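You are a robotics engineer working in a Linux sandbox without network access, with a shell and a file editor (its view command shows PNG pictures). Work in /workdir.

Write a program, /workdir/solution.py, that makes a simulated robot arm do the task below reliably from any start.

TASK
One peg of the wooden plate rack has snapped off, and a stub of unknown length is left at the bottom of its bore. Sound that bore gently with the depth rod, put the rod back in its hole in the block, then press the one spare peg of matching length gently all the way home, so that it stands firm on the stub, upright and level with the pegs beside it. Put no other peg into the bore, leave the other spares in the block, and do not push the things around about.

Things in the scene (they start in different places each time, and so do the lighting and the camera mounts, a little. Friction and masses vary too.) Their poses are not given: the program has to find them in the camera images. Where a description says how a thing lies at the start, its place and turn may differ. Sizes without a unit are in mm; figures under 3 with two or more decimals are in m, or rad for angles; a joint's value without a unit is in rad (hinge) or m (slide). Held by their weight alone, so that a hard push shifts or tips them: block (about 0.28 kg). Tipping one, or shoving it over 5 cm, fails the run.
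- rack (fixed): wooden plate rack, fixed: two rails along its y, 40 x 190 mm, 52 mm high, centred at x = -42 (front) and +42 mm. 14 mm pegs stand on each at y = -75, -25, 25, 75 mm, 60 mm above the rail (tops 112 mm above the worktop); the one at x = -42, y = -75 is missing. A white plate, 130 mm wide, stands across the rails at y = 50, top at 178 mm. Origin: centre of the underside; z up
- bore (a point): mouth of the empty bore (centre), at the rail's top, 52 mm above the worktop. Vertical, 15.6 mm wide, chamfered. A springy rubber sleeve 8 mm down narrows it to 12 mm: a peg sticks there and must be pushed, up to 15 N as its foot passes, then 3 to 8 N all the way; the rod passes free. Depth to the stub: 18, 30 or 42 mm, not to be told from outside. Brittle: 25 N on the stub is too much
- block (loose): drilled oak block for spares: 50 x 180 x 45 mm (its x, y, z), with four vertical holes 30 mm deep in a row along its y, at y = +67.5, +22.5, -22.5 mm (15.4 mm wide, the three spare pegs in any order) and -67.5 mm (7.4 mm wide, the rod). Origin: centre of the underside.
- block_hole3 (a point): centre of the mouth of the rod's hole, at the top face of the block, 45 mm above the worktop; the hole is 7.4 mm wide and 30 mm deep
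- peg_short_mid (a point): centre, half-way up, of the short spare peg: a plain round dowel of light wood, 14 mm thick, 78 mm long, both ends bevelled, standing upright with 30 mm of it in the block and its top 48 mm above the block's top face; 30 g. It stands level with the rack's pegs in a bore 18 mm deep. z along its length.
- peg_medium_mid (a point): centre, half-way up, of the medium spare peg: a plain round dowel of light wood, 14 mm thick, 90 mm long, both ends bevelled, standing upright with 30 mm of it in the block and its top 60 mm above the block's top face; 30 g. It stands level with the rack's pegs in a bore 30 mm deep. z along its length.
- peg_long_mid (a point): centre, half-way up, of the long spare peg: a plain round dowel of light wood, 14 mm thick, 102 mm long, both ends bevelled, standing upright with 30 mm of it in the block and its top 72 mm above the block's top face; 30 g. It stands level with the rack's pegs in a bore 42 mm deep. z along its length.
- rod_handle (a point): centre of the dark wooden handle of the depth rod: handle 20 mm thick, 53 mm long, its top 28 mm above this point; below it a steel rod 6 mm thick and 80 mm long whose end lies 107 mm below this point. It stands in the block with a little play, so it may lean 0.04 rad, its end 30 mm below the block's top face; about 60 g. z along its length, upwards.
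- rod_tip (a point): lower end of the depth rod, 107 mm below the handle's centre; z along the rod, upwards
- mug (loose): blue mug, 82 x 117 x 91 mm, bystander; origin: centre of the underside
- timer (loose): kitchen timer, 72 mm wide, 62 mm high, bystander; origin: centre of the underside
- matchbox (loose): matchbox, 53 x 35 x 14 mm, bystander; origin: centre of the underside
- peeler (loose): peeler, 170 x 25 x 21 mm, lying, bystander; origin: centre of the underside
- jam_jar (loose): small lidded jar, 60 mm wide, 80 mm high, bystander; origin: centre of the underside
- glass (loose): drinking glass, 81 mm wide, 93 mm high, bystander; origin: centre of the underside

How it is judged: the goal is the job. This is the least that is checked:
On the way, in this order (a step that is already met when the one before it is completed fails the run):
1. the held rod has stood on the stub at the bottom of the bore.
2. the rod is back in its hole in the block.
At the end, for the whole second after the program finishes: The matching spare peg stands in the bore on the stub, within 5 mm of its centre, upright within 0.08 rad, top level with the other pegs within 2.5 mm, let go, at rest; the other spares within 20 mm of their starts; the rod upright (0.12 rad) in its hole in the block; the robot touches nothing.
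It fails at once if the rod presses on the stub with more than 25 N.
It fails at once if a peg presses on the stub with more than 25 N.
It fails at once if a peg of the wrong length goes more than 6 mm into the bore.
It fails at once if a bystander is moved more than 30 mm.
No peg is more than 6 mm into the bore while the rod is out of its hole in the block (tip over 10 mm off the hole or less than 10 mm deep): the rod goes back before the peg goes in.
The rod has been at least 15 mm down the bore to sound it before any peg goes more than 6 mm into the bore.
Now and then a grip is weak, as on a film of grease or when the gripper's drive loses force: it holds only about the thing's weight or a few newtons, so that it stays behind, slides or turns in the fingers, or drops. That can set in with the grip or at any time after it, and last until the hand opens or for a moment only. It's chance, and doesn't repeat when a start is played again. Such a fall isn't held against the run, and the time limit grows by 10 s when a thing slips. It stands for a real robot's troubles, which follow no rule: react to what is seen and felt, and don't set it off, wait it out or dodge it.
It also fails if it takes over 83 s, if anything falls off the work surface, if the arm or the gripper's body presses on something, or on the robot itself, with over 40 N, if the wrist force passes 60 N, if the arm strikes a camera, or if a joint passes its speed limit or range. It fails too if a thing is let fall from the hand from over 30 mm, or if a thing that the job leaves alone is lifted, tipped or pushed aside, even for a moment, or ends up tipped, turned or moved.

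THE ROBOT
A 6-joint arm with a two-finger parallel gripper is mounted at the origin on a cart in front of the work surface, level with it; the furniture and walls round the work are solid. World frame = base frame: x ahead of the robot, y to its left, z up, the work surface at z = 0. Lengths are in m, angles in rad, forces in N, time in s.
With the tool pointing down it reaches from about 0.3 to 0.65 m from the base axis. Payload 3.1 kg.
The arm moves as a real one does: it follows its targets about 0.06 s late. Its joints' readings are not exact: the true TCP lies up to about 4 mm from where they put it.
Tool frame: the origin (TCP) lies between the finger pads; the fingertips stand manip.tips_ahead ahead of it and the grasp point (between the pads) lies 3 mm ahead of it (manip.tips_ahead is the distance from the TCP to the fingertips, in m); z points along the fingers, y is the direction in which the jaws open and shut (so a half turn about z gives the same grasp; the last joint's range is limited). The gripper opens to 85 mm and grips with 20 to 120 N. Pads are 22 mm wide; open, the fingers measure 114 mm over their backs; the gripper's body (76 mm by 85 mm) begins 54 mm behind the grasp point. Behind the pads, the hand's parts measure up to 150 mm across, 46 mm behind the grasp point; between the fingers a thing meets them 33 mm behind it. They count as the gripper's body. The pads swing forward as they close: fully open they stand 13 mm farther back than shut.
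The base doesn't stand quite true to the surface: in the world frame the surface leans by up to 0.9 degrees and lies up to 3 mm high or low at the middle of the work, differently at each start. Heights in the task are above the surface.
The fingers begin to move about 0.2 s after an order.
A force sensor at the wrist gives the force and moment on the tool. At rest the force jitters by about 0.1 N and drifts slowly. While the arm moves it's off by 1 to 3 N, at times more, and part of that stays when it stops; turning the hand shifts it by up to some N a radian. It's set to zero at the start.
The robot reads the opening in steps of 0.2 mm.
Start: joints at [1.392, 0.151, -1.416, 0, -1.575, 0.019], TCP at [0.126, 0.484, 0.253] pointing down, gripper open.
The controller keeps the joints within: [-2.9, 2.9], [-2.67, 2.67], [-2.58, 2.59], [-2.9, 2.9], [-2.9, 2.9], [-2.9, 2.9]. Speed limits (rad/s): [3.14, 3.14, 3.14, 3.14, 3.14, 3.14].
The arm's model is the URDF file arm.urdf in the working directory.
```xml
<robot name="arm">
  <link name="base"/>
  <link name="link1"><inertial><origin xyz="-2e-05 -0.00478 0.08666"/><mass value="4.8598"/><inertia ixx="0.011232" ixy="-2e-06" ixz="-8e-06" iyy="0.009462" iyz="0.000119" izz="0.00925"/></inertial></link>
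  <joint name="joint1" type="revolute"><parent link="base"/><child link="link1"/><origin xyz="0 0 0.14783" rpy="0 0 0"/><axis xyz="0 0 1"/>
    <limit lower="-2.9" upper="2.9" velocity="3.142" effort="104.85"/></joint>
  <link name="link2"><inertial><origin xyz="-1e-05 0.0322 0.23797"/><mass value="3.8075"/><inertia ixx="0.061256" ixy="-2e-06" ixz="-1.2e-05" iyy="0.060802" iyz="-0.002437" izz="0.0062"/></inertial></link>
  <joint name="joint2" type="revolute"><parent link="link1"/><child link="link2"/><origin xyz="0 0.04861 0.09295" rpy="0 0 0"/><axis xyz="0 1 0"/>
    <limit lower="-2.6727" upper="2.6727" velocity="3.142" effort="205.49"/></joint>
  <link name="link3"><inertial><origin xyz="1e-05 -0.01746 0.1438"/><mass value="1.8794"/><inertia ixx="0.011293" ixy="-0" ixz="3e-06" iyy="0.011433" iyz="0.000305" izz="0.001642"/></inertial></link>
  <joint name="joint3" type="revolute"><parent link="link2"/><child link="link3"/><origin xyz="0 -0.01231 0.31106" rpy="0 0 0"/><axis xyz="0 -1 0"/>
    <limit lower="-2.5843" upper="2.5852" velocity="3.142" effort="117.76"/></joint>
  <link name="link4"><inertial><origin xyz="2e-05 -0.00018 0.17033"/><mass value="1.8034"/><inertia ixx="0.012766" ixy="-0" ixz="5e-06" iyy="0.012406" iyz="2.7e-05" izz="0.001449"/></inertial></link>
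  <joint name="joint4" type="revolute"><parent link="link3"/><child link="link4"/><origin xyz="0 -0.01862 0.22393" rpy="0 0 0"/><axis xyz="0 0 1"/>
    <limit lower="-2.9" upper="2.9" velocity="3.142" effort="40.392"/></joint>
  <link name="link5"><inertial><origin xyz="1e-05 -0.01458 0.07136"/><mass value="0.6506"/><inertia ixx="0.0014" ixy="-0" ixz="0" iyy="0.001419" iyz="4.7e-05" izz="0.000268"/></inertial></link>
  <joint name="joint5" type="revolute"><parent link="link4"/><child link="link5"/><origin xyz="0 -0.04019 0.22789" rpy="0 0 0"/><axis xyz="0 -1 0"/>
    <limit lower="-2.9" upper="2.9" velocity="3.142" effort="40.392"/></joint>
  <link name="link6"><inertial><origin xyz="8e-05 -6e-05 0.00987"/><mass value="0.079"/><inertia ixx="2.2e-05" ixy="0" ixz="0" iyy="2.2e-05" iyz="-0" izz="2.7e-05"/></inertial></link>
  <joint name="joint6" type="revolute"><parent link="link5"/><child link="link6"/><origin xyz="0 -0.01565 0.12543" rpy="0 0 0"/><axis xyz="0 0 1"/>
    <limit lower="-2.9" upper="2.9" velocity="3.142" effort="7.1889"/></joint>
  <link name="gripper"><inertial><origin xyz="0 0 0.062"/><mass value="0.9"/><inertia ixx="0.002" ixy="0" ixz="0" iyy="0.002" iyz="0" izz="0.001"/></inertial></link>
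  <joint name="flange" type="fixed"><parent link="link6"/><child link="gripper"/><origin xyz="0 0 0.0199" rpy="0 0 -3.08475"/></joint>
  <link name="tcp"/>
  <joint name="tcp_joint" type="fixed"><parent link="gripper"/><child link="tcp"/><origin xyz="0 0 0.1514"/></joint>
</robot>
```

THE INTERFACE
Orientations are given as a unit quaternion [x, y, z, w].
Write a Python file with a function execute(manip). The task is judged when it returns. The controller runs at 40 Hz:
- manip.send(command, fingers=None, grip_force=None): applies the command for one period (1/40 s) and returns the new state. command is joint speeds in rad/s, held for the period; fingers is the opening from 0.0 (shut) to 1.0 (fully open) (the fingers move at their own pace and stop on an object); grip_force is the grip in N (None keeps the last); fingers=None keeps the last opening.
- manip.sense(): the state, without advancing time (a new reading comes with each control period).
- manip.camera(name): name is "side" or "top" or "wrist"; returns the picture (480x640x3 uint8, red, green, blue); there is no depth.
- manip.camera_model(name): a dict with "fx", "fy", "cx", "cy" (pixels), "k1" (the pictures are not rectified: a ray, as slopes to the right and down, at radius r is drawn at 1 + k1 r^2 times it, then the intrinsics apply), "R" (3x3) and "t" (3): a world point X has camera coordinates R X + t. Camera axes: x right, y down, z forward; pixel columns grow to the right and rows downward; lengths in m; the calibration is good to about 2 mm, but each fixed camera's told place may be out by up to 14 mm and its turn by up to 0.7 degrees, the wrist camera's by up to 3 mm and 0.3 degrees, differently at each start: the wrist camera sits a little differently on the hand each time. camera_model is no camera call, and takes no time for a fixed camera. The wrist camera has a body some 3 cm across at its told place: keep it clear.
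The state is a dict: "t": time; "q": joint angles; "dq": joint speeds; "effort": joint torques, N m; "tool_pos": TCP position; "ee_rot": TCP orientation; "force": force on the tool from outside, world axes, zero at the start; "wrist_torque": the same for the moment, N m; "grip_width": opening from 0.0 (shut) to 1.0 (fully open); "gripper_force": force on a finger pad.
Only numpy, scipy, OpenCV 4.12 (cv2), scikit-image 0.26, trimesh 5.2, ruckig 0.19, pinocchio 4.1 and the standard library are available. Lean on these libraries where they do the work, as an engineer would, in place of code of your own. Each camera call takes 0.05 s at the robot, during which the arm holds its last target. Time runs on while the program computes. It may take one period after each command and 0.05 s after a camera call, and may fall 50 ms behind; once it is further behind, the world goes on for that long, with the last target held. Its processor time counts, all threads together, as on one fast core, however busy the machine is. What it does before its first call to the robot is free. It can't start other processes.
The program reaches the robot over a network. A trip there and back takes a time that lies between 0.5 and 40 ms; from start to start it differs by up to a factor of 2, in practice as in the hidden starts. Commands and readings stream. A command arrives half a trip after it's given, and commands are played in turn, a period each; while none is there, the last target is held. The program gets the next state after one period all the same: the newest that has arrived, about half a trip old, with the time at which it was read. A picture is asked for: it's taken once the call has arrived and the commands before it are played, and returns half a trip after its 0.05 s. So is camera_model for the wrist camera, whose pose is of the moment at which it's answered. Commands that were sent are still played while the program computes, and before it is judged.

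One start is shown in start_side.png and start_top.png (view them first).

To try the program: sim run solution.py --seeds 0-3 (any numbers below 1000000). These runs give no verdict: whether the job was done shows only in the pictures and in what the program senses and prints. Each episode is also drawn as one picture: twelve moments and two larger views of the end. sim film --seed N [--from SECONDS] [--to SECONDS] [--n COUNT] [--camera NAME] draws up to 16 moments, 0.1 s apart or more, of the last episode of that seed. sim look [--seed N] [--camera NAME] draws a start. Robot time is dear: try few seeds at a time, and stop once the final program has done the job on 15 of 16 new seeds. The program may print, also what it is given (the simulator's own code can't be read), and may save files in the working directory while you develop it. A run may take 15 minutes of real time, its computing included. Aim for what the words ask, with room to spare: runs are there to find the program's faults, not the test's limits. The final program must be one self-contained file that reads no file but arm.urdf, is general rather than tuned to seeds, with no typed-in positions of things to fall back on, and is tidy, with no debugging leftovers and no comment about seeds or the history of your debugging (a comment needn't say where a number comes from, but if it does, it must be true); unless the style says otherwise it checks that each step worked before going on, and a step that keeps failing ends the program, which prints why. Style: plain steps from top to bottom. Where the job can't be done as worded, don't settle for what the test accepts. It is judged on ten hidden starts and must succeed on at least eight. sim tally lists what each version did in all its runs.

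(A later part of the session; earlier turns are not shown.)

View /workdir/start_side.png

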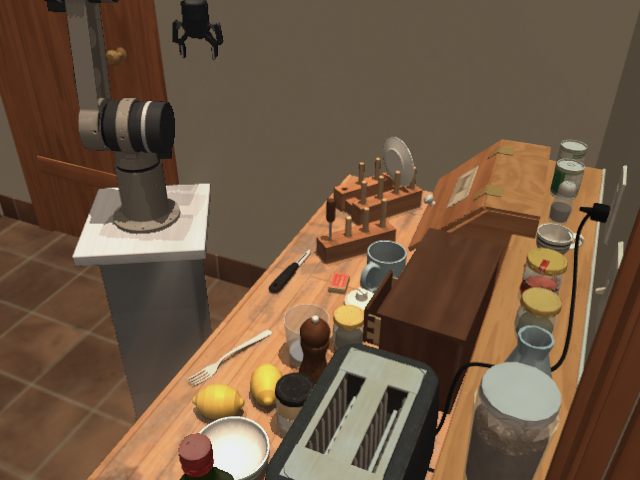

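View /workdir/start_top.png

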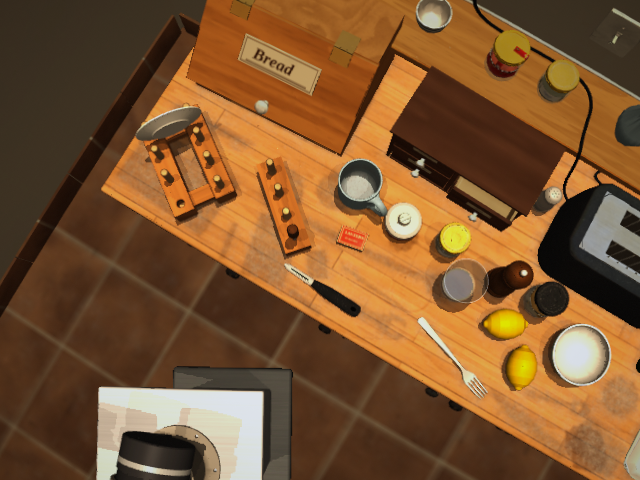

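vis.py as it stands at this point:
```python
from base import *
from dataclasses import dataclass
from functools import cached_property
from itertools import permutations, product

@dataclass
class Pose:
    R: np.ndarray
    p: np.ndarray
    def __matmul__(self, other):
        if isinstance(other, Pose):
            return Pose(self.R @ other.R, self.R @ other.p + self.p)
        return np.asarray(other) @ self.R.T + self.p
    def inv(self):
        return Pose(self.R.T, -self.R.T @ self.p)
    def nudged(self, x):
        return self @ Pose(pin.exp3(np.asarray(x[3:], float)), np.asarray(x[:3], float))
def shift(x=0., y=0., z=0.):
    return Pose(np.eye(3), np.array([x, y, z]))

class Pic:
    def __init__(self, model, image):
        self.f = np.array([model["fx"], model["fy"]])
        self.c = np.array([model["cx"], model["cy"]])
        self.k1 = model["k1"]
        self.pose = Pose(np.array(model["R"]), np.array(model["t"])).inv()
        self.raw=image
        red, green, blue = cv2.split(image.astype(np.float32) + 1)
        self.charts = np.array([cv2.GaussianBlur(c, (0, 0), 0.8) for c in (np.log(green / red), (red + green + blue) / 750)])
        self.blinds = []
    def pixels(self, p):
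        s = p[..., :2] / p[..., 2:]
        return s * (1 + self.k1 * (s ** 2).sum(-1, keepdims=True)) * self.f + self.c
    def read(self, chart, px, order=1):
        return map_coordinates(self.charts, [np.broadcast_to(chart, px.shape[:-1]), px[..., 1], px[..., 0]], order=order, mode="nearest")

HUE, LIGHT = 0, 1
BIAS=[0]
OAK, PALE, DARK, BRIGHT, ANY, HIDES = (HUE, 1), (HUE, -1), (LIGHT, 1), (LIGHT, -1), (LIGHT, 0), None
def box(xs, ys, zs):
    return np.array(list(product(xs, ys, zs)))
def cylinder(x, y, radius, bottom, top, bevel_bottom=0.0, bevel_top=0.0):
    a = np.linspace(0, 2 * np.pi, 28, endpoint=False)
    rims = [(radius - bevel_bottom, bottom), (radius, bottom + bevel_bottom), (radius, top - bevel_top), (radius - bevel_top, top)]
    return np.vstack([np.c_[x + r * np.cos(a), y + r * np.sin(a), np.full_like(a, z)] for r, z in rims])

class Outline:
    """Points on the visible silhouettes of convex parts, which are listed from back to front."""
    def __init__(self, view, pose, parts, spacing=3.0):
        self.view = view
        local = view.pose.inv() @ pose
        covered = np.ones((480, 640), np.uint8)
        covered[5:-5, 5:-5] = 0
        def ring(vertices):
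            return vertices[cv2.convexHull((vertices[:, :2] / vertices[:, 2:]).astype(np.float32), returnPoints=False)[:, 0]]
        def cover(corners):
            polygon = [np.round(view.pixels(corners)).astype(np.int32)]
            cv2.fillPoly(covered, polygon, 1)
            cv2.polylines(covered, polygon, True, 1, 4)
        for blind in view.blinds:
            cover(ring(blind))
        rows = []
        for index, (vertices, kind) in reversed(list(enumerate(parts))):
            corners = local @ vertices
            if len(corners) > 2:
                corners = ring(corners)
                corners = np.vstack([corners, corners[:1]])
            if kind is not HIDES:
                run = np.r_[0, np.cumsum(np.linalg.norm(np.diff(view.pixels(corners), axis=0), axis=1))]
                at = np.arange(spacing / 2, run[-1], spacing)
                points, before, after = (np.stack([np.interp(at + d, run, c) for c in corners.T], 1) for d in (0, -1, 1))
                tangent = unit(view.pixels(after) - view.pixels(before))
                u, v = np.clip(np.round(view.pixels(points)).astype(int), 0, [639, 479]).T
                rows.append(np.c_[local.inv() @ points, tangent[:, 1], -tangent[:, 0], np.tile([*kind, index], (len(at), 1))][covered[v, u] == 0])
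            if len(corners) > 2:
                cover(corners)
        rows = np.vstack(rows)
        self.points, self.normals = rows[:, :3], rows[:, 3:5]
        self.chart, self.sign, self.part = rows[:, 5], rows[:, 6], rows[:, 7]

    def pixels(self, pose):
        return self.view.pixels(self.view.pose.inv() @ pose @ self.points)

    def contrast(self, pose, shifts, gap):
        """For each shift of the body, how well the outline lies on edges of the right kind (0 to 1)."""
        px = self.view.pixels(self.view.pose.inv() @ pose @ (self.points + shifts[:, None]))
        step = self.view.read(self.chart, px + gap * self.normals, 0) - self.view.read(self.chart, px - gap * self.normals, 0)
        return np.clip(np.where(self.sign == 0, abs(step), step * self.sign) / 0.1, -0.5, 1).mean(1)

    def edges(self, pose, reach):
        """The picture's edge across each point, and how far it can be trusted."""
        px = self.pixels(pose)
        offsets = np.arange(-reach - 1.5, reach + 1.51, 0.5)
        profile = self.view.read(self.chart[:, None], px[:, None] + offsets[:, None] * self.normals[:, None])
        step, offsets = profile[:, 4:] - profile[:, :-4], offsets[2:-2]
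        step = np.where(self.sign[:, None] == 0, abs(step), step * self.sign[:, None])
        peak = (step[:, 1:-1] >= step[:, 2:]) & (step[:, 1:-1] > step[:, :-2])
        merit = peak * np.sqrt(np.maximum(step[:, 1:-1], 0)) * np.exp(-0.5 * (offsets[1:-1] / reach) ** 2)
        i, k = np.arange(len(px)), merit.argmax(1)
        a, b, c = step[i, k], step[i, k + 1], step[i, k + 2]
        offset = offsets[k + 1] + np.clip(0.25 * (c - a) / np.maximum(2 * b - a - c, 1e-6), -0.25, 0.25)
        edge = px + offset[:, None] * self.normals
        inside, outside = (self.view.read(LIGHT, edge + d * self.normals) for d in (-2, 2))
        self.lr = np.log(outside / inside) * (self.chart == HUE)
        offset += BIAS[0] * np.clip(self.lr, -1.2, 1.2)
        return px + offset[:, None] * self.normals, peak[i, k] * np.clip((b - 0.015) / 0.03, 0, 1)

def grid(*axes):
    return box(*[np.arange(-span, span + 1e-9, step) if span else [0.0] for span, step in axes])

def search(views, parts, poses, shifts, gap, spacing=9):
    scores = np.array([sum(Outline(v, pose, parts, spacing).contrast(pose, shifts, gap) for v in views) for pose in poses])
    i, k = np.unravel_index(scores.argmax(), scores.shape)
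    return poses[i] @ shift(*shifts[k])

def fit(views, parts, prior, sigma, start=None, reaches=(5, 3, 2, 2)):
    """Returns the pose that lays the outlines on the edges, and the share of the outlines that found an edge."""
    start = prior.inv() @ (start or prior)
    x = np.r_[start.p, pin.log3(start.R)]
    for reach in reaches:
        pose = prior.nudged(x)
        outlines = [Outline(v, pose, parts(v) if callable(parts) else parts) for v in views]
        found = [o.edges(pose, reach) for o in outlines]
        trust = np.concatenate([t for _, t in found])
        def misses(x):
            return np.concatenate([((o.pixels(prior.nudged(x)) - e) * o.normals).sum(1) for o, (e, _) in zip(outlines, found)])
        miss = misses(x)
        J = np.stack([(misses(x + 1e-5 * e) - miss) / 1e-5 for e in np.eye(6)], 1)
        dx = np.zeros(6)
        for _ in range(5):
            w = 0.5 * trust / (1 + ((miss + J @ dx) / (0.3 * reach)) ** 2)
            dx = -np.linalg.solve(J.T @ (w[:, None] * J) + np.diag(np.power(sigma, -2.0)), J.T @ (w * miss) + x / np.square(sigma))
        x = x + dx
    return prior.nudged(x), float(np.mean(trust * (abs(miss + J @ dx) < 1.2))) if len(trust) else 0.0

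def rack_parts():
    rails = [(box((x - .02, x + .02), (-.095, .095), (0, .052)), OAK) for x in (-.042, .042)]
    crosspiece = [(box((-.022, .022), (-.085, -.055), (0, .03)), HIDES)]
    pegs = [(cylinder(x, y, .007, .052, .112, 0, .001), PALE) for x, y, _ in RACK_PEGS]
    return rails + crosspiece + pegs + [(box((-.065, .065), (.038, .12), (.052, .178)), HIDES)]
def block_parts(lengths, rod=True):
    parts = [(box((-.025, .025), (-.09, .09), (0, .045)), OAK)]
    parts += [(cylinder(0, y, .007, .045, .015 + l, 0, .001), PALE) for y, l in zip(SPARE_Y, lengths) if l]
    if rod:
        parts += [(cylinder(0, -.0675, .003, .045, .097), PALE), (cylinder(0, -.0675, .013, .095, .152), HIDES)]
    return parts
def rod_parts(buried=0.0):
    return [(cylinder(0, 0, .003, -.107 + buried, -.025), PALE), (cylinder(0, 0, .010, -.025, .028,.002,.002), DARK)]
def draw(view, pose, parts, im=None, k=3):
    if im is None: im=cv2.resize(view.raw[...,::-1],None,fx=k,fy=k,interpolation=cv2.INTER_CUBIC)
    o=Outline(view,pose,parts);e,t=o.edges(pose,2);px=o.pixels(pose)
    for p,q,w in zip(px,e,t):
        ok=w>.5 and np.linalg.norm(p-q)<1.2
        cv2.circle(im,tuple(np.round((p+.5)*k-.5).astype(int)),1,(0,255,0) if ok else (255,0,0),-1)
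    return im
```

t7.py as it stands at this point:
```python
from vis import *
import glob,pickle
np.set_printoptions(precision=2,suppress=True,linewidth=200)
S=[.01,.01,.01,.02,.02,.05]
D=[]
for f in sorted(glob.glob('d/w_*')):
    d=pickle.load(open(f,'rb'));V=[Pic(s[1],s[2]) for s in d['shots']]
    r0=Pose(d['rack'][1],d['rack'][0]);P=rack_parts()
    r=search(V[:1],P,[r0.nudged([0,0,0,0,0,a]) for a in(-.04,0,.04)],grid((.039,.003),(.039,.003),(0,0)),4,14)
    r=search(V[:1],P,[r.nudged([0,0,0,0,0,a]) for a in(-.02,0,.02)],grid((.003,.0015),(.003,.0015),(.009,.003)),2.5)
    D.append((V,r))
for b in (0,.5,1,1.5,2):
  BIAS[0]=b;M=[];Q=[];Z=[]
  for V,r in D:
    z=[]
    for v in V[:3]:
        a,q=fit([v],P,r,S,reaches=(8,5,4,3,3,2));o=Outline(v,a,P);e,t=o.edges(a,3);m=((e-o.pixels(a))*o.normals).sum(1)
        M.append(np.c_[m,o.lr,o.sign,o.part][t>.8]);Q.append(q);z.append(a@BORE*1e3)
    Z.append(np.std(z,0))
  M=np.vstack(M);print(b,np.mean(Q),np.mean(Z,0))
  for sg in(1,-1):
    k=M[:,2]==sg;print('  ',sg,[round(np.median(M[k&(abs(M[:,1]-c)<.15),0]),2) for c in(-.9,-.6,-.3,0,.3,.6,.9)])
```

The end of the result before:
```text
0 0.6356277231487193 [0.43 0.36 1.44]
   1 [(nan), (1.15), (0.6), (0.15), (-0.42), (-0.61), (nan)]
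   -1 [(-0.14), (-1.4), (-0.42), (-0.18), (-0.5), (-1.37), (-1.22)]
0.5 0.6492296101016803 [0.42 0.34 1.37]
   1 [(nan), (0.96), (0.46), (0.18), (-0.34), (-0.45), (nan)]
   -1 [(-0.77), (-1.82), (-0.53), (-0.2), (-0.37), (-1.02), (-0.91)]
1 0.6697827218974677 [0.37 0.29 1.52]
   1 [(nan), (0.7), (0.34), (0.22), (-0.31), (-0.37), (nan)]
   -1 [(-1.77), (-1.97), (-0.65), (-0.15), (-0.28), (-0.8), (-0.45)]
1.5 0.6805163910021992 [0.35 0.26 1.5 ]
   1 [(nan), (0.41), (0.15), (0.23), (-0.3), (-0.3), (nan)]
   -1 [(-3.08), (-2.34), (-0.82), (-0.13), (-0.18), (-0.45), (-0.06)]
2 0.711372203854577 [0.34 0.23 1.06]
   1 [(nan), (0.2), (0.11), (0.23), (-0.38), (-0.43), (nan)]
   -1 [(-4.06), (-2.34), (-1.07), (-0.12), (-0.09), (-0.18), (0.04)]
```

```bash
cd /workdir; python - <<'E'
s=open('vis.py').read()
a=s.index("        self.lr =");b=s.index("def grid")
s=s[:a]+'''        self.lr = np.log(outside / inside)
        offset += np.where(self.chart == HUE, BIAS[0], BIAS[1]) * np.clip(self.lr, -1.2, 1.2)
        glare = (self.chart == HUE) & (self.sign < 0) & (inside > BIAS[2]) & (self.lr<BIAS[3])
        return px + offset[:, None] * self.normals, peak[i, k] * ~glare * np.clip((b - 0.015) / 0.03, 0, 1)

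'''+s[b:]
s=s.replace("BIAS=[0]","BIAS=[1.7,.7,.7,0]")
open('vis.py','w').write(s)
s=open('t7.py').read()
s=s.replace("for b in (0,.5,1,1.5,2):\n  BIAS[0]=b","for b in ([1.7,.7,.7,0],[1.7,.7,.62,0],[1.7,.7,0,0],[2.2,.7,.62,0],[2.2,.7,0,0]):\n  BIAS[:]=b")
s+='''  for p in range(8): print(round(np.median(M[M[:,3]==p,0]),2),end=' ')
  print()'''
open('t7.py','w').write(s)
E
python t7.py 2>/dev/null | sed 's/np.float64//g'
```

```text
[1.7, 0.7, 0.7, 0] 0.6770000403974223 [0.29 0.25 0.27]
   1 [(nan), (0.15), (-0.13), (0.12), (-0.74), (-0.31), (nan)]
   -1 [(-4.0), (-1.32), (-0.26), (-0.09), (-0.08), (-0.02), (-0.12)]
0.15 -1.41 nan -0.1 -0.07 -0.13 -0.1 -0.12 
[1.7, 0.7, 0.62, 0] 0.66303346845422 [0.29 0.26 0.24]
   1 [(nan), (0.16), (-0.12), (0.1), (-0.74), (-0.3), (nan)]
   -1 [(-3.99), (-2.4), (-0.26), (-0.06), (-0.07), (-0.04), (-0.09)]
0.14 -1.42 nan -0.09 -0.04 -0.08 -0.1 -0.1 
[1.7, 0.7, 0, 0] 0.6023263784727089 [0.33 0.34 0.32]
   1 [(nan), (0.14), (-0.12), (0.08), (-0.43), (-0.26), (nan)]
   -1 [(nan), (nan), (nan), (-0.04), (-0.07), (-0.04), (-0.15)]
0.12 -1.28 nan -0.09 -0.01 -0.05 -0.08 -0.05 
[2.2, 0.7, 0.62, 0] 0.6795778459427338 [0.32 0.25 0.42]
   1 [(nan), (0.01), (-0.14), (0.13), (-0.39), (-0.28), (nan)]
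   -1 [(-4.46), (-3.36), (-0.31), (-0.06), (-0.02), (0.06), (0.19)]
0.16 -1.18 nan -0.07 0.04 -0.05 -0.07 -0.1 
[2.2, 0.7, 0, 0] 0.6132365964061641 [0.33 0.29 0.38]
   1 [(nan), (-0.03), (-0.17), (0.11), (-0.34), (-0.27), (nan)]
   -1 [(nan), (nan), (nan), (-0.03), (-0.01), (0.07), (0.15)]
0.13 -1.15 nan -0.01 0.07 0.01 -0.04 -0.01
```

```bash
cd /workdir; cat > solution.py <<'E'
"""Sound the empty bore of the plate rack with the depth rod, then press the matching spare peg into it.

The top camera gives a rough layout. Everything fine is measured with the wrist camera, by laying the
outlines of the known shapes on the edges in the picture, and is confirmed by touch.
"""
from collections import deque
from dataclasses import dataclass
from itertools import permutations, product

import cv2
import numpy as np
import pinocchio as pin
from scipy.ndimage import map_coordinates
from scipy.spatial.transform import Rotation
from skimage.feature import peak_local_max

cv2.setNumThreads(1)

DT = 1 / 40
UP = np.array([0.0, 0.0, 1.0])

# The rack and the block, each in its own frame.
RACK_PEG_TOPS = np.array([[-.042, -.025, .112], [-.042, .025, .112],
                          [.042, -.075, .112], [.042, -.025, .112], [.042, .025, .112]])
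BORE = np.array([-.042, -.075, .052])
PEG_HOLES = np.array([[0, y, .045] for y in (.0675, .0225, -.0225)])
ROD_HOLE = np.array([0, -.0675, .045])
HOLE_DEPTH = 0.030
SLEEVE_DEPTH = 0.008
PEG_FOR_DEPTH = {0.018: 0.078, 0.030: 0.090, 0.042: 0.102}

# The hand.
FULL_OPENING = 0.0854
GRASP_POINT = np.array([0, 0, 0.003])
GRIP_FORCE = 60
CLEAR_HEIGHT = 0.135  # whatever is carried travels with its foot this high: over all the pegs
TRIES = 4


class Failure(Exception):
    """A step did not work and cannot be repeated."""


# ---------------------------------------------------------------- geometry

@dataclass
class Pose:
    R: np.ndarray
    p: np.ndarray

    def __matmul__(self, other):
        if isinstance(other, Pose):
            return Pose(self.R @ other.R, self.R @ other.p + self.p)
        return np.asarray(other) @ self.R.T + self.p

    def inv(self):
        return Pose(self.R.T, -self.R.T @ self.p)


def shift(x=0.0, y=0.0, z=0.0):
    return Pose(np.eye(3), np.array([x, y, z], float))


def turn(x=0.0, y=0.0, z=0.0):
    return Pose(pin.exp3(np.array([x, y, z], float)), np.zeros(3))


def unit(v):
    return v / np.linalg.norm(v, axis=-1, keepdims=True)


def box(xs, ys, zs):
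    return np.array(list(product(xs, ys, zs)), float)


def span(half, step):
    return step * np.arange(-round(half / step), round(half / step) + 1)


def cylinder(x, y, rims):
    """Vertices of an upright round body, from the (radius, height) of its rims."""
    a = np.linspace(0, 2 * np.pi, 28, endpoint=False)
    return np.vstack([np.c_[x + r * np.cos(a), y + r * np.sin(a), np.full_like(a, z)] for r, z in rims])


def levelled(pose, up):
    """The pose, turned the shortest way so that its z is `up`."""
    return Pose(Rotation.align_vectors(up, pose.R[:, 2])[0].as_matrix() @ pose.R, pose.p)


# The hand pointing down, with its jaws along x and its camera towards +y.
HAND_DOWN = Pose(np.array([[0.0, 1, 0], [1, 0, 0], [0, 0, -1]]), np.zeros(3))


# ---------------------------------------------------------------- shapes

# A shape is a list of convex parts, from back to front. Each has a kind of edge: the chart in which its
# outline shows, and whether that chart rises (1), falls (-1) or does either (0) on the way out of the part.
HUE, LIGHT = 0, 1
OAK, PALE, DARK, BRIGHT, EITHER, HIDES = (HUE, 1), (HUE, -1), (LIGHT, 1), (LIGHT, -1), (LIGHT, 0), None


def dowel(x, y, bottom, top):
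    return cylinder(x, y, [(.007, bottom), (.007, top - .001), (.006, top)]), PALE


def rack_shape(rails=(-.042,)):
    return ([(box((x - .02, x + .02), (-.095, .095), (0, .052)), OAK) for x in rails]
            + [(box((-.022, .022), (-.085, -.055), (0, .03)), HIDES)]
            + [dowel(x, y, .052, z) for x, y, z in RACK_PEG_TOPS]
            + [(box((-.065, .065), (.038, .12), (.052, .178)), HIDES)])


def block_shape(lengths, with_rod=True):
    parts = [(box((-.025, .025), (-.09, .09), (0, .045)), OAK)]
    parts += [dowel(x, y, z, z - HOLE_DEPTH + length) for (x, y, z), length in zip(PEG_HOLES, lengths) if length]
    if with_rod:
        parts += [(cylinder(*ROD_HOLE[:2], [(.003, .045), (.003, .097)]), PALE),
                  (cylinder(*ROD_HOLE[:2], [(.012, .095), (.014, .152)]), HIDES)]
    return parts


def finger_tip(opening):
    """How far the fingertips stand ahead of the TCP: the pads swing on links about 57 mm long."""
    return np.sqrt(.05715 ** 2 - (opening / 2 - .005) ** 2) - .0349


def pad_shape(opening):
    """Three edges of the grey side of each finger pad, in the hand's frame."""
    tip, parts = finger_tip(opening), []
    for side in (1, -1):
        inner, outer = side * (opening / 2 + .0014), side * (opening / 2 + .0065)
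        for a, b, kind in (((inner, tip - .034), (inner, tip - .002), BRIGHT),
                           ((inner + side * .001, tip), (outer - side * .001, tip), EITHER),
                           ((outer, tip - .014), (outer, tip - .034), BRIGHT)):
            parts.append((np.array([[.011, *a], [.011, *b]])[::side], kind))
    return parts


def hand_blinds(opening):
    """Boxes round the parts of the hand that the wrist camera sees."""
    tip = finger_tip(opening)
    return [box((-.02, .02), (-.075, .075), (-.05, tip - .042))] + [
        np.vstack([box((-.011, .011), side * (opening / 2 + np.array([0, .008])), (tip,)),
                   box((-.013, .013), side * (opening / 2 + np.array([0, .025])), (tip - .045,))]) for side in (1, -1)]


@dataclass
class Thing:
    """The rod or a peg. Its origin is the centre of its foot, z along its length."""
    name: str
    length: float
    thickness: float
    grip_height: float
    tilt: float = 0.0      # how far the hand leans towards +y to hold it
    in_hand: Pose = None

    def shape(self, buried=0.0):
        if self.name == "rod":
            return [(cylinder(0, 0, [(.003, buried), (.003, .082)]), PALE),
                    (cylinder(0, 0, [(.008, .080), (.010, .082), (.010, .130), (.007, .135)]), DARK)]
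        foot = [(.007, buried)] if buried else [(.006, 0), (.007, .001)]
        return [(cylinder(0, 0, foot + [(.007, self.length - .001), (.006, self.length)]), PALE)]


# ---------------------------------------------------------------- vision

class View:
    """A picture with its camera. The hue chart tells oak from pegs and steel, in light and in shadow."""

    def __init__(self, model, image, pose=None):
        self.focal = np.array([model["fx"], model["fy"]])
        self.centre = np.array([model["cx"], model["cy"]])
        self.k1 = model["k1"]
        self.pose = pose or camera_pose(model)
        self.rgb = red, green, blue = cv2.split(image.astype(np.float32) + 1)
        self.charts = np.array([cv2.GaussianBlur(chart, (0, 0), 0.8)
                                for chart in (np.log(green / red), (red + green + blue) / 750)])
        self.blinds = []  # convex things that block the view, in camera coordinates

    def pixels(self, points):
        """Where points in camera coordinates are drawn."""
        s = points[..., :2] / points[..., 2:]
        return s * (1 + self.k1 * (s ** 2).sum(-1, keepdims=True)) * self.focal + self.centre

    def at_height(self, pixels, z):
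        drawn = s = (pixels - self.centre) / self.focal
        for _ in range(8):
            s = drawn / (1 + self.k1 * (s ** 2).sum(-1, keepdims=True))
        rays = np.c_[s, np.ones(len(s))] @ self.pose.R.T
        return self.pose.p + rays * (z - self.pose.p[2]) / rays[:, 2:]

    def read(self, chart, pixels, order=1):
        where = [np.broadcast_to(chart, pixels.shape[:-1]), pixels[..., 1], pixels[..., 0]]
        return map_coordinates(self.charts, where, order=order, mode="nearest")

    def hide(self, pose, shape):
        self.blinds += [self.pose.inv() @ pose @ vertices for vertices, _ in shape]


def camera_pose(model):
    return Pose(np.array(model["R"]), np.array(model["t"])).inv()


class Outline:
    """Points on the visible silhouette of a shape."""

    def __init__(self, view, shape, pose, spacing=3.0):
        self.view = view
        seen = view.pose.inv() @ pose
        covered = np.ones(view.charts.shape[1:], np.uint8)
        covered[5:-5, 5:-5] = 0

        def ring(vertices):
            hull = cv2.convexHull((vertices[:, :2] / vertices[:, 2:]).astype(np.float32), returnPoints=False)[:, 0]
            return vertices[np.r_[hull, hull[0]]]

        def cover(corners):
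            polygon = [np.round(np.clip(view.pixels(corners), -5000, 5000)).astype(np.int32)]
            cv2.fillPoly(covered, polygon, 1)
            cv2.polylines(covered, polygon, True, 1, 4)

        for blind in view.blinds:
            cover(ring(blind))
        rows = []
        for vertices, kind in reversed(shape):
            solid = len(vertices) > 2
            corners = ring(seen @ vertices) if solid else seen @ vertices
            if kind is not HIDES:
                run = np.r_[0, np.cumsum(np.linalg.norm(np.diff(view.pixels(corners), axis=0), axis=1))]
                at = np.arange(spacing / 2, min(run[-1], 3000), spacing)
                points, before, after = (np.stack([np.interp(at + d, run, c) for c in corners.T], 1) for d in (0, -1, 1))
                along = unit(view.pixels(after) - view.pixels(before))
                u, v = np.clip(np.round(view.pixels(points)), 0, np.array(covered.shape[::-1]) - 1).astype(int).T
                rows.append(np.c_[seen.inv() @ points, along[:, 1], -along[:, 0],
                                  np.tile(kind, (len(at), 1))][covered[v, u] == 0])
            if solid:
                cover(corners)
        rows = np.vstack(rows)
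        self.points, self.normals, self.chart, self.sign = rows[:, :3], rows[:, 3:5], rows[:, 5], rows[:, 6]

    def pixels(self, pose):
        return self.view.pixels(self.view.pose.inv() @ pose @ self.points)

    def contrast(self, pose, shifts, gap):
        """For each shift of the shape, how well the outline lies on edges of the right kind (1 at best)."""
        pixels = self.view.pixels(self.view.pose.inv() @ pose @ (self.points + shifts[:, None]))
        outside, inside = (self.view.read(self.chart, pixels + d * self.normals, 0) for d in (gap, -gap))
        step = np.where(self.sign == 0, abs(outside - inside), (outside - inside) * self.sign)
        return np.clip(step / 0.1, -0.5, 1).sum(1) / max(len(self.points), 10)

    def edges(self, pose, reach):
        """The picture's edge across each point, and how far it is to be trusted (0 to 1)."""
        pixels = self.pixels(pose)
        offsets = span(reach + 1.5, 0.5)
        profile = self.view.read(self.chart[:, None], pixels[:, None] + offsets[:, None] * self.normals[:, None])
        step, offsets = profile[:, 4:] - profile[:, :-4], offsets[3:-3]
        step = np.where(self.sign[:, None] == 0, abs(step), step * self.sign[:, None])
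        peak = (step[:, 1:-1] >= step[:, 2:]) & (step[:, 1:-1] > step[:, :-2])
        merit = peak * np.sqrt(np.maximum(step[:, 1:-1], 0)) * np.exp(-0.5 * (offsets / reach) ** 2)
        i, k = np.arange(len(pixels)), merit.argmax(1)
        a, b, c = step[i, k], step[i, k + 1], step[i, k + 2]
        offset = offsets[k] + np.clip(0.25 * (c - a) / np.maximum(2 * b - a - c, 1e-6), -0.25, 0.25)
        # Blur lets the brighter side of an edge spill over the darker one.
        inside, outside = (self.view.read(LIGHT, pixels + (offset + d)[:, None] * self.normals) for d in (-2, 2))
        offset += np.where(self.chart == HUE, 1.7, 0.7) * np.clip(np.log(outside / inside), -1.2, 1.2)
        # The glaring flat top of a peg has an edge of its own, inside the bevel.
        glare = (self.chart == HUE) & (self.sign < 0) & (inside > np.maximum(outside, 0.68))
        return pixels + offset[:, None] * self.normals, peak[i, k] * ~glare * np.clip((b - 0.015) / 0.03, 0, 1)


def search(views, shape, poses, shifts, gap, spacing=8.0):
    """The best of all the poses, each tried with all the shifts."""
    scores = np.array([sum(Outline(view, shape, pose, spacing).contrast(pose, shifts, gap) for view in views)
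                       for pose in poses])
    i, k = np.unravel_index(scores.argmax(), scores.shape)
    return poses[i] @ shift(*shifts[k])


def fit(views, shape, prior, spread, reaches=(5, 3, 2, 2)):
    """Lays the shape's outlines on the edges, held to the prior within `spread` (3 shifts, 3 turns).

    Returns the pose and the share of the outlines that found an edge.
    """
    def pose_at(x):
        return prior @ shift(*x[:3]) @ turn(*x[3:])

    def misses(x):
        return np.concatenate([((o.pixels(pose_at(x)) - e) * o.normals).sum(1) for o, e in zip(outlines, edges)])

    x, hold = np.zeros(6), np.power(spread, -2.0)
    for reach in reaches:
        outlines = [Outline(view, shape, pose_at(x)) for view in views]
        edges, trust = zip(*(o.edges(pose_at(x), reach) for o in outlines))
        trust, miss = np.concatenate(trust), misses(x)
        J = np.stack([(misses(x + 1e-5 * e) - miss) / 1e-5 for e in np.eye(6)], 1)
        dx = np.zeros(6)
        for _ in range(5):
            weight = 0.5 * trust / (1 + ((miss + J @ dx) / (0.3 * reach)) ** 2)
            dx = -np.linalg.solve(J.T @ (weight[:, None] * J) + np.diag(hold), J.T @ (weight * miss) + hold * x)
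        x = x + dx
    return pose_at(x), (trust * (abs(miss + J @ dx) < 1.2)).sum() / max(len(trust), 10)


def rough_layout(view):
    """The rack and the block in the top camera's picture, from the patterns of their pegs' light tops."""
    red, green, blue = view.rgb
    light = np.log(green + 20)
    pale = cv2.GaussianBlur(light + 0.7 * np.log((blue + 20) / (red + 20)), (0, 0), 1.2)
    ring = [np.roll(pale, (round(6 * np.sin(a)), round(6 * np.cos(a))), (0, 1)) for a in np.arange(8) * np.pi / 4]
    spot = pale - np.sort(ring, axis=0)[5]
    tops = view.at_height(peak_local_max(spot, min_distance=4, threshold_abs=0.05, num_peaks=250)[:, ::-1], 0.108)
    tops = tops[np.hypot(tops[:, 0], tops[:, 1]) < 0.8]
    steps = tops[None] - tops[:, None]
    spot = np.clip(cv2.dilate(spot, np.ones((3, 3))) / 0.5, -1, 1)
    light = cv2.GaussianBlur(light, (0, 0), 1.2)
    colour = cv2.GaussianBlur((red - blue) / (red + 10), (0, 0), 1)

    def placings(first, last):
        """Every placing that puts two tops of a row along y on two spots, and a reader for their points."""
        i, j = np.nonzero(abs(np.linalg.norm(steps, axis=-1) - (last - first)[1]) < 0.006)
        if not len(i):
            raise Failure("the top camera shows no row of pegs")
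        R = Rotation.from_rotvec(np.arctan2(-steps[i, j, 0], steps[i, j, 1])[:, None] * UP).as_matrix()
        origin = ((tops[i] + tops[j]) / 2 - R @ (first + last) / 2) * [1, 1, 0]

        def read(chart, points):
            pixels = view.pixels(view.pose.inv() @ (origin[:, None] + points @ R.transpose(0, 2, 1)))
            return map_coordinates(chart, [pixels[..., 1], pixels[..., 0]], order=1, mode="nearest")
        return R, origin, read

    R, origin, read = placings(RACK_PEG_TOPS[2], RACK_PEG_TOPS[4])
    pegs = read(spot, RACK_PEG_TOPS)
    rails = read(colour, box((-.054, -.030, .030, .054), (-.085, -.05, 0), (.052,)))
    plate = read(colour, box((-.03, 0, .03), (.05,), (.12,)))
    oak = np.median(rails, 1)
    k = np.argmax(pegs.mean(1) + 0.5 * pegs.min(1) + np.clip((oak - plate.max(1)) / 0.25, 0, 1) - 4 * rails.std(1))
    rack, oak = Pose(R[k], origin[k]), oak[k]

    spare_tops = PEG_HOLES + 0.06 * UP
    face = box((-.017, .017), (-.08, -.045, 0, .045, .08), (.045,))
    R, origin, read = placings(spare_tops[2], spare_tops[0])
    pegs = read(spot, spare_tops)
    handle = np.median(read(light, face), 1) - read(light, ROD_HOLE[None] + 0.103 * UP)[:, 0]
    score = pegs.mean(1) + 0.5 * pegs.min(1) + np.clip(handle / 0.6, -1, 1) - 5 * abs(read(colour, face) - oak).mean(1)
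    k = np.argmax(np.where(np.linalg.norm(origin - rack.p, axis=1) > 0.11, score, -np.inf))
    return rack, Pose(R[k], origin[k])


# ---------------------------------------------------------------- robot

class Robot:
    def __init__(self, manip):
        self.model = pin.buildModelFromUrdf("arm.urdf")
        self.data = self.model.createData()
        self.tcp = self.model.getFrameId("tcp")
        self.manip = manip
        self.state = manip.sense()
        self.q = np.array(self.state["q"])  # the joint targets
        self.target = self.forward(self.q)
        self.forces = deque([self.state["force"]], maxlen=6)
        self.lens = manip.camera_model("wrist")
        self.mount = self.hand.inv() @ camera_pose(self.lens)

    @property
    def hand(self):
        return Pose(Rotation.from_quat(self.state["ee_rot"]).as_matrix(), np.array(self.state["tool_pos"]))

    @property
    def opening(self):
        return self.state["grip_width"] * FULL_OPENING

    def forward(self, q):
        pin.framesForwardKinematics(self.model, self.data, q)
        return Pose(self.data.oMf[self.tcp].rotation.copy(), self.data.oMf[self.tcp].translation.copy())

    def inverse(self, pose, rounds=2):
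        q = self.q
        for _ in range(rounds):
            now = self.forward(q)
            J = pin.computeFrameJacobian(self.model, self.data, q, self.tcp, pin.LOCAL_WORLD_ALIGNED)
            error = np.r_[pose.p - now.p, pin.log3(pose.R @ now.R.T)]
            dq = np.linalg.solve(J.T @ J + 1e-6 * np.eye(6), J.T @ error)
            q = q + dq * min(1.0, 0.3 / (abs(dq).max() + 1e-12))
        if (abs(q) > self.model.upperPositionLimit - 0.05).any():
            raise Failure("a pose is out of the arm's reach")
        return q

    def send(self, q, **fingers):
        speed = np.clip((q - self.q) / DT, -2.5, 2.5)
        self.q = self.q + speed * DT
        self.target = self.forward(self.q)
        self.state = self.manip.send(speed, **fingers)
        self.forces.append(self.state["force"])

    def wait(self, seconds):
        for _ in range(round(seconds / DT)):
            self.send(self.q)

    def fingers(self, opening):
        self.send(self.q, fingers=opening / FULL_OPENING, grip_force=GRIP_FORCE)

    @staticmethod
    def ramp(seconds):
        s = np.linspace(0, 1, int(np.ceil(seconds / DT)) + 1)[1:]
        return s ** 3 * (10 - 15 * s + 6 * s * s)

    def swing(self, pose):
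        """A long move, straight in the joints."""
        start, goal = self.q, self.inverse(pose, 30)
        for s in self.ramp(max(1.0, 1.25 * abs(goal - start).max())):
            self.send(start + s * (goal - start))

    def move(self, pose, speed=0.35, accel=1.0):
        """A straight move of the hand through free space; it backs off and gives up if it meets anything."""
        start, rest, way = self.target, np.mean(self.forces, 0), []
        spin = pin.log3(pose.R @ start.R.T)
        length = max(np.linalg.norm(pose.p - start.p), 0.2 * np.linalg.norm(spin))
        for s in self.ramp(max(1.875 * length / speed, np.sqrt(5.8 * length / accel), 0.15)):
            way.append(self.q)
            self.send(self.inverse(Pose(pin.exp3(s * spin) @ start.R, start.p + s * (pose.p - start.p))))
            if np.linalg.norm(self.state["force"] - rest) > 18:
                for q in way[:-9:-1]:
                    self.send(q)
                raise Failure("the hand met something on its way")

    def rise(self, distance, up=UP, **pace):
        self.move(shift(*distance * up) @ self.target, **pace)

    def settle(self, pose):
        """Takes up the joints' slack, so that the hand's readings come to the pose."""
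        self.wait(0.15)
        for _ in range(24):
            error = pose.p - self.hand.p
            if np.linalg.norm(error) < 0.0003:
                break
            self.send(self.inverse(shift(*3.5 * DT * error) @ self.target))

    def look(self):
        self.wait(0.3)
        image = self.manip.camera("wrist")
        self.state = self.manip.sense()
        view = View(self.lens, image, self.hand @ self.mount)
        view.blinds = [self.mount.inv() @ blind for blind in hand_blinds(self.opening)]
        return view

    def calibrate_camera(self):
        """Finds how the wrist camera sits on the hand, from where it sees the finger pads."""
        view = View(self.lens, self.manip.camera("wrist"), self.mount)
        pads = pad_shape(self.opening)
        seen = search([view], pads, [shift()], box(span(.005, .0005), span(.005, .0005), span(.006, .0015)), 1.5, 4)
        seen, share = fit([view], pads, seen, [.005, .005, .005, .002, .002, .002], (3, 2, 2))
        if share < 0.6:
            return False
        self.mount = seen.inv() @ self.mount
        return True


# ---------------------------------------------------------------- finding things

def require(condition, why):
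    if not condition:
        raise Failure(why)


def close_in(views, shape, rough):
    """From the top camera's rough pose to within a millimetre or two."""
    wide, fine = span(.039, .003), span(.003, .0015)
    pose = search(views[:1], shape, [rough @ turn(z=a) for a in span(.06, .03)], box(wide, wide, [0]), 4, 16)
    return search(views, shape, [pose @ turn(z=a) for a in span(.015, .015)], box(fine, fine, span(.009, .003)), 2.5)


def survey_rack(robot, rough):
    robot.swing(rough @ shift(-.020, -.075, .24) @ HAND_DOWN)
    views = [robot.look()]
    rack = close_in(views, rack_shape((-.042, .042)), rough)
    robot.move(rack @ shift(.025, -.095, .22) @ HAND_DOWN)
    views.append(robot.look())
    rack, share = fit(views, rack_shape(), rack, [.01, .01, .005, .015, .015, .05], (6, 4, 3, 2, 2))
    require(share > 0.4, "the wrist camera does not find the rack")
    return rack


def survey_block(robot, rough):
    """The block's pose, the lengths of the pegs in its holes, and the pictures that show them."""
    robot.move(rough @ shift(.025, -.02, .23) @ HAND_DOWN)
    views = [robot.look()]
    block = close_in(views, block_shape([.09] * 3), rough)
    robot.move(block @ shift(.012, -.062, .20) @ HAND_DOWN)
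    views.append(robot.look())
    spread = [.01, .01, .005, .003, .003, .05]
    block, _ = fit(views, block_shape([.09] * 3), block, spread)

    def match(lengths):
        pegs = block_shape(lengths, with_rod=False)[1:]
        return np.mean([Outline(view, pegs, block).contrast(block, np.zeros((1, 3)), 2) for view in views])

    runner_up, lengths = sorted(permutations(PEG_FOR_DEPTH.values()), key=match)[-2:]
    block, share = fit(views, block_shape(lengths), block, spread)
    require(share > 0.5, "the wrist camera does not find the block")
    require(match(lengths) > match(runner_up) + 0.01, "the lengths of the spare pegs cannot be told apart")
    return block, list(lengths)


@dataclass
class Holder:
    """The rack or the block, as last seen."""
    name: str
    pose: Pose
    shape: list

    def refresh(self, view):
        pose, share = fit([view], self.shape, self.pose, [.002, .002, .0007, .001, .001, .01], (6, 4, 2, 2))
        require(share > 0.3, f"the {self.name} is not where it was")
        self.pose = pose

    def hole(self, mouth):
        return self.pose @ shift(*mouth)


def see_standing(view, thing, hole, depth, lean=0.06):
    """The pose of a thing that stands in a hole, or None if it is not there."""
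    shape, foot = thing.shape(depth), hole @ shift(z=-depth)
    leans = [foot @ turn(a, b) for a in span(lean, .03) for b in span(lean, .03)]
    pose = search([view], shape, leans, np.zeros((1, 3)), 3)
    pose, share = fit([view], shape, pose, [.0007, .0007, .0005, .02, .02, 1e-4])
    return pose if share > 0.35 else None


def see_held(robot, view, thing, just_gripped=False):
    """Measures how the thing lies in the fingers. Returns how far it has slid out of them, or None if it is gone."""
    if robot.opening < thing.thickness - 0.004:
        return None
    shape, expected = thing.shape(), robot.hand @ thing.in_hand
    across = span(.0015, .0005) if just_gripped else [0]
    pose = search([view], shape, [expected], box(across, [0], span(.04, .001)), 2, 3)
    steady = np.linalg.norm(pose.p - expected.p) < 0.0025
    side = (.001, .01) if just_gripped else (.0002, .002)
    pose, share = fit([view], shape, expected if steady else pose, [side[0], .0005, .001, .005, side[1], 1e-4])
    if share < 0.45 or not steady:
        pivot = shift(*expected.inv() @ robot.hand @ GRASP_POINT)
        turned = [expected @ pivot @ turn(x=a) @ pivot.inv() for a in span(.3, .025)]
        pose = search([view], shape, turned, box([0], span(.004, .002), span(.04, .002)), 2.5, 6)
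        pose, share = fit([view], shape, pose, [side[0], .003, .003, .03, side[1], 1e-4])
    if share < 0.3:
        return None
    thing.in_hand = robot.hand.inv() @ pose
    return -(expected.inv() @ pose).p[2]


# ---------------------------------------------------------------- handling things

def hand_for(thing, foot):
    """The hand's pose that puts the held thing's foot at the pose."""
    return foot @ thing.in_hand.inv()


def grasp_pose(thing, hole, standing):
    """Centred on the hole between the jaws, which stand the thing straight, and on the thing across them."""
    _, y, z = hole.inv() @ standing @ (thing.grip_height * UP)
    return hole @ shift(0, y, z) @ turn(x=-thing.tilt) @ HAND_DOWN @ shift(*-GRASP_POINT)


def grip(robot, thing, hole, standing):
    pose = grasp_pose(thing, hole, standing)
    robot.move(pose, speed=0.15)
    robot.settle(pose)
    robot.fingers(0)
    robot.wait(0.55)
    require(abs(robot.opening - thing.thickness) < 0.004, f"the fingers did not close on the {thing.name}")
    local = hole.inv() @ standing
    lean = np.arctan2(-local.R[1, 2], local.R[2, 2])
    thing.in_hand = robot.hand.inv() @ hole @ shift(0, *local.p[1:]) @ turn(x=lean)


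def let_go(robot, thing):
    robot.fingers(thing.thickness + 0.016)
    robot.wait(0.5)
    require(robot.opening > thing.thickness + 0.008, "the fingers did not open")


def sink(robot, thing, hole, depth, speed, force, rest):
    """Lowers the held thing along the hole's axis until its foot is `depth` down or it bears `force`.

    Over the mouth it is steered on to the axis; inside it gives way sideways. `rest` is the force reading
    with nothing touched. Returns the depth reached and whether it was stopped there.
    """
    bearing = 0
    for _ in range(round(15 / DT)):
        foot = hole.inv() @ robot.hand @ thing.in_hand.p
        felt = hole.R.T @ (robot.state["force"] - rest)
        bearing = bearing + 1 if felt[2] > 0.8 * force else 0
        if bearing >= 3 or -foot[2] > depth - 0.0003:
            return -foot[2], bearing > 0
        if foot[2] > 0.001:
            sideways = -3 * foot[:2]
        else:
            sideways = np.clip(0.0007 * np.sign(felt[:2]) * np.maximum(abs(felt[:2]) - 0.6, 0), -0.004, 0.004)
        down = np.clip(min(speed, 4 * (depth + foot[2]) + 0.001, 0.0012 * (force - felt[2]) + speed * (felt[2] < 1)),
                       -0.005, None)
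        robot.send(robot.inverse(shift(*hole.R @ np.r_[sideways, -down] * DT) @ robot.target))
    raise Failure(f"the {thing.name} makes no headway")


def pick(robot, thing, holder, mouth):
    """Takes the thing out of its hole in the block and makes sure that it has come along."""
    robot.fingers(thing.thickness + 0.018)
    hole = holder.hole(mouth)
    over = shift(z=0.06) @ grasp_pose(thing, hole, hole @ shift(z=-HOLE_DEPTH))
    over.p[2] = max(over.p[2], hole.p[2] + 0.14)
    robot.move(over)
    view = robot.look()
    holder.refresh(view)
    hole = holder.hole(mouth)
    standing = see_standing(view, thing, hole, HOLE_DEPTH)
    require(standing, f"the {thing.name} is not in its hole in the block")
    grip(robot, thing, hole, standing)
    robot.rise(0.015, hole.R[:, 2], accel=0.3)
    robot.rise(0.030, hole.R[:, 2], accel=0.3)
    slid = see_held(robot, robot.look(), thing, True)
    require(slid is not None and abs(slid) < 0.003, "slip")


def carry(robot, thing, holder, mouth):
    """Brings the held thing upright over a hole and measures both in one picture. Returns the hole's pose."""
    hole = holder.hole(mouth)
    robot.rise(max(holder.pose.p[2] + CLEAR_HEIGHT - (robot.target @ thing.in_hand.p)[2], 0))
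    robot.move(hand_for(thing, hole @ shift(z=CLEAR_HEIGHT - mouth[2])))
    robot.move(hand_for(thing, hole @ shift(z=0.015)))
    view = robot.look()
    slid = see_held(robot, view, thing)
    require(slid is not None, "lost")
    view.hide(robot.hand @ thing.in_hand, thing.shape())
    holder.refresh(view)
    hole = holder.hole(mouth)
    pose = hand_for(thing, hole @ shift(z=0.004))
    robot.move(pose)
    robot.settle(pose)
    robot.wait(0.15)
    return hole


def replace_peg(manip):
    robot = Robot(manip)
    rough_rack, rough_block = rough_layout(View(manip.camera_model("top"), manip.camera("top")))
    require(robot.calibrate_camera(), "the wrist camera does not show the finger pads")
    rack = Holder("rack", survey_rack(robot, rough_rack), rack_shape())
    offset = rack.pose.p - rough_rack.p
    block_pose, lengths = survey_block(robot, levelled(shift(*offset) @ rough_block, rack.pose.R[:, 2]))
    block = Holder("block", block_pose, block_shape(lengths))

    rod = Thing("rod", 0.135, 0.020, 0.109)
    pick(robot, rod, block, ROD_HOLE)
    bore = carry(robot, rod, rack, BORE)
    reached, stopped = sink(robot, rod, bore, 0.047, 0.006, 5, np.mean(robot.forces, 0))
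    print("sounded", reached, stopped)
    see_held(robot, robot.look(), rod)
    depth = min(PEG_FOR_DEPTH, key=lambda d: abs(d - reached))
    robot.rise(reached + 0.01, bore.R[:, 2], accel=0.3)
    block.shape = block_shape(lengths, with_rod=False)
    hole = carry(robot, rod, block, ROD_HOLE)
    reached, stopped = sink(robot, rod, hole, 0.034, 0.008, 3, np.mean(robot.forces, 0))
    print("back", reached, stopped)
    require(reached > 0.025, "rod")
    let_go(robot, rod)
    robot.rise(0.065)
    block.shape = block_shape(lengths)

    slot = lengths.index(PEG_FOR_DEPTH[depth])
    peg = Thing("peg", lengths[slot], 0.014, lengths[slot] - 0.018, tilt=0.22 if slot == 2 else 0.0)
    pick(robot, peg, block, PEG_HOLES[slot])
    bore = carry(robot, peg, rack, BORE)
    reached, stopped = sink(robot, peg, bore, depth + 0.004, 0.005, 18, np.mean(robot.forces, 0))
    print("pressed", reached, stopped, slot)
    robot.wait(0.3)
    let_go(robot, peg)
    robot.rise(0.08)
    view = robot.look()
    print(see_standing(view, peg, bore, depth))


def execute(manip):
    try:
        replace_peg(manip)
    except Failure as failure:
        print("Stopped:", failure)
E
cat > tail.py <<'E'

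import pickle as _pk, time as _tm, sys as _sys
_L=dict(log=[],fits=[],imgs=[]); _rb=[None]
np.set_printoptions(precision=2,suppress=True,linewidth=200)
def _t(): return _rb[0].state['t'] if _rb[0] else 0
_send=Robot.send
def _s(self,q,**k):
    _rb[0]=self; _send(self,q,**k); _L['log'].append((self.q,self.target.p,self.state))
Robot.send=_s
_vi=View.__init__
def _v(self,model,image,pose=None):
    _vi(self,model,image,pose); self.idx=len(_L['imgs']); _L['imgs'].append((model,image,self.pose.R,self.pose.p,_rb[0].state if _rb[0] else None))
View.__init__=_v
_fit=fit
def fit(views,shape,prior,spread,*a):
    p,q=_fit(views,shape,prior,spread,*a); d=prior.inv()@p; who=_sys._getframe(1).f_code.co_name
    _L['fits'].append((who,_t(),[(v.idx,list(v.blinds),v.pose.R,v.pose.p) for v in views],shape,p.R,p.p,q,prior.R,prior.p))
    ex=''
    if who=='see_held': h=_rb[0].hand.inv()@p; ex='inhand %s %s w%.1f gf%.0f'%(h.p*1e3,h.R[:2,2]*1e3,_rb[0].opening*1e3,_rb[0].state['gripper_force'])
    if who=='calibrate_camera': ex=str(p.p*1e3)
    if VERBOSE: print('%5.1f #%d %-14s q%.2f'%(_t(),len(_L['fits'])-1,who[:14],q),np.round(d.p*1e3,1),np.round(pin.log3(d.R)*1e3),ex)
    return p,q
VERBOSE=True
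_sink=sink
def sink(robot,thing,*a,**k):
    n=len(_L['log']); r=_sink(robot,thing,*a,**k); F=np.array([l[2]['force'] for l in _L['log'][n-1:]]); F=F-F[0]
    print('%5.1f sink %s %.1f %s Fz %.1f Fxy %.1f'%(_t(),thing.name,r[0]*1e3,r[1:],F[:,2].max(),np.hypot(F[:,0],F[:,1]).max())); return r
_ex=execute
def execute(m):
    try: _ex(m)
    finally:
        n='d/r_%d.pkl'%(_tm.time_ns()//1000%10**11); print(n,_t()); _pk.dump(_L,open(n,'wb'))
E
cat > go.sh <<'E'
cat solution.py tail.py > dev.py; sim run dev.py --seeds $1
E
sh go.sh 0,2
```

```text
seed 0: ran (55.51 s, 0.48 s of it while the program computed)
  peaks (forces smoothed over 0.04 s; joint_speed as a share of its limit): {'wrist_N': 6.44, 'joint_speed': 0.47}
  printed:
      0.0 #0 calibrate_came q0.97 [ 0.5 -0.  -0.5] [ 0.  0. -0.] [-0.02  0.49 -3.51]
      3.4 #1 survey_rack    q0.81 [-1.   1.5  6.1] [ 7.  6. -0.] 
      5.8 #2 survey_block   q0.90 [-0.3  0.6  1.5] [-0. -0.  3.] 
      5.8 #3 survey_block   q0.94 [ 0.   0.  -0.2] [ 1. -0.  0.] 
      6.6 #4 refresh        q0.87 [ 0.1 -0.   0.3] [ 0.  0. -2.] 
      6.6 #5 see_standing   q0.69 [0.2 0.  0.1] [-7.  5. -0.] 
     10.4 #6 see_held       q0.95 [ 0.1 -0.1 -0.1] [-2. -1. -0.] inhand [  5.37   0.01 112.04] [-52.36   1.58] w18.5 gf58
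     13.4 #7 see_held       q0.95 [ 0.  -0.1 -0.1] [-0.  0. -0.] inhand [  5.3    0.02 112.19] [-51.89   1.61] w18.5 gf58
     13.4 #8 refresh        q0.78 [ 0.3 -0.2 -0.1] [-0. -0. -2.] 
     22.3 sink rod 41.7 (True,) Fz 4.7 Fxy 0.8
    sounded 0.041691655464182506 True
     22.7 #9 see_held       q0.57 [ 0.  -0.1 -0.1] [ 1. -0. -0.] inhand [  5.25   0.03 112.24] [-52.42   1.52] w18.5 gf59
     26.7 #10 see_held       q0.93 [ 0.  -0.1 -0. ] [-1.  0. -0.] inhand [  5.14   0.05 112.29] [-50.93   1.58] w18.5 gf58
     26.7 #11 refresh        q0.89 [-0.6 -0.9  0.1] [ 0. -0. -8.] 
     32.1 sink rod 30.3 (True,) Fz 3.9 Fxy 0.7
    back 0.03033466510960546 True
     34.4 #12 refresh        q0.90 [-0.   0.5 -0.4] [-0.  0.  1.] 
     34.4 #13 see_standing   q0.95 [-0.2  0.4 -0.1] [-3.  1.  0.] 
     38.2 #14 see_held       q0.97 [ 0.2 -0.2  0. ] [ 1. -4.  0.] inhand [-0.2  -0.34 84.24] [ 1.38 -1.93] w12.6 gf58
     38.2 #15 see_held       q0.95 [ 0.3 -0.2  1.2] [12. -4. -0.] inhand [-2.38  0.25 90.  ] [14.68 -2.06] w12.6 gf58
     41.0 #16 see_held       q0.44 [-0. -0.  0.] [-0.  0. -0.] inhand [ -2.79   0.3  116.96] [14.78 -2.04] w12.6 gf58
     41.0 #17 see_held       q0.47 [-0.   0.1 -0.4] [12. -0. -0.] inhand [ -3.72   0.27 106.4 ] [52.98 -2.17] w12.6 gf58
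     41.0 #18 refresh        q0.60 [ 0.3  0.1 -0.3] [ 0. -0.  2.] 
     52.3 sink peg 45.8 (False,) Fz 7.4 Fxy 2.8
    pressed 0.04581397266181231 False 1
     54.1 #19 see_standing   q0.54 [ 0.4 -0.4  0. ] [19.  3.  0.] 
    Pose(R=array([[ 0.67,  0.74,  0.01],
           [-0.74,  0.67,  0.04],
           [ 0.02, -0.03,  1.  ]]), p=array([ 0.46, -0.04,  0.01]))
    d/r_15156156791.pkl 54.1417
seed 2: ran (30.52 s, 0.18 s of it while the program computed)
  peaks (forces smoothed over 0.04 s; joint_speed as a share of its limit): {'wrist_N': 5.46, 'joint_speed': 0.47}
  printed:
      0.0 #0 calibrate_came q0.98 [ 0.7 -0.2 -1.4] [-0.  0.  0.] [-0.84 -0.22 -2.88]
      3.3 #1 survey_rack    q0.86 [-0.8  1.   3.1] [8. 4. 0.] 
      5.6 #2 survey_block   q0.86 [-0.2 -0.2  0.3] [-0. -1.  8.] 
      5.6 #3 survey_block   q0.89 [ 0.  -0.  -0.1] [ 1. -0.  0.] 
      6.4 #4 refresh        q0.86 [ 0.1 -0.3  0.3] [-0. -0.  0.] 
      6.4 #5 see_standing   q0.66 [-0.   0.3  0. ] [ 3. -1. -0.] 
     10.2 #6 see_held       q0.96 [ 0.6  0.1 -0.3] [ 0. -5. -0.] inhand [  0.16   0.01 108.36] [-4.68 -4.11] w18.5 gf58
     10.2 #7 see_held       q0.99 [ 0.7 -0.1 -0.6] [11. -0. -0.] inhand [ -2.02   0.62 114.6 ] [-15.73   1.01] w18.5 gf58
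     13.4 #8 see_held       q0.98 [ 0. -0. -0.] [ 0.  0. -0.] inhand [ -2.02   0.67 114.62] [-15.95   1.11] w18.5 gf58
     13.4 #9 refresh        q0.77 [ 0.1 -0.4 -0.1] [ 0.  0. -1.] 
     22.6 sink rod 44.2 (True,) Fz 5.0 Fxy 0.8
    sounded 0.04423148301593641 True
     23.0 #10 see_held       q0.58 [ 0.  -0.1 -0. ] [ 1. -0.  0.] inhand [ -2.07   0.67 114.64] [-16.72   0.84] w18.5 gf59
     27.2 #11 see_held       q0.99 [ 0.  -0.  -0.2] [-0. -0. -0.] inhand [ -2.08   0.67 114.82] [-16.29   0.83] w18.5 gf58
     27.2 #12 refresh        q0.84 [-0.1 -0.2  0.1] [-0. -0. -1.] 
     29.2 sink rod 3.2 (True,) Fz 2.9 Fxy 0.6
    back 0.003161662706695642 True
    Stopped: rod
    d/r_15096730334.pkl 29.2083
seed 0 drawn, picture: /workdir/pics/film_30_0.png
seed 2 drawn, picture: /workdir/pics/film_30_2.png
2 run
```

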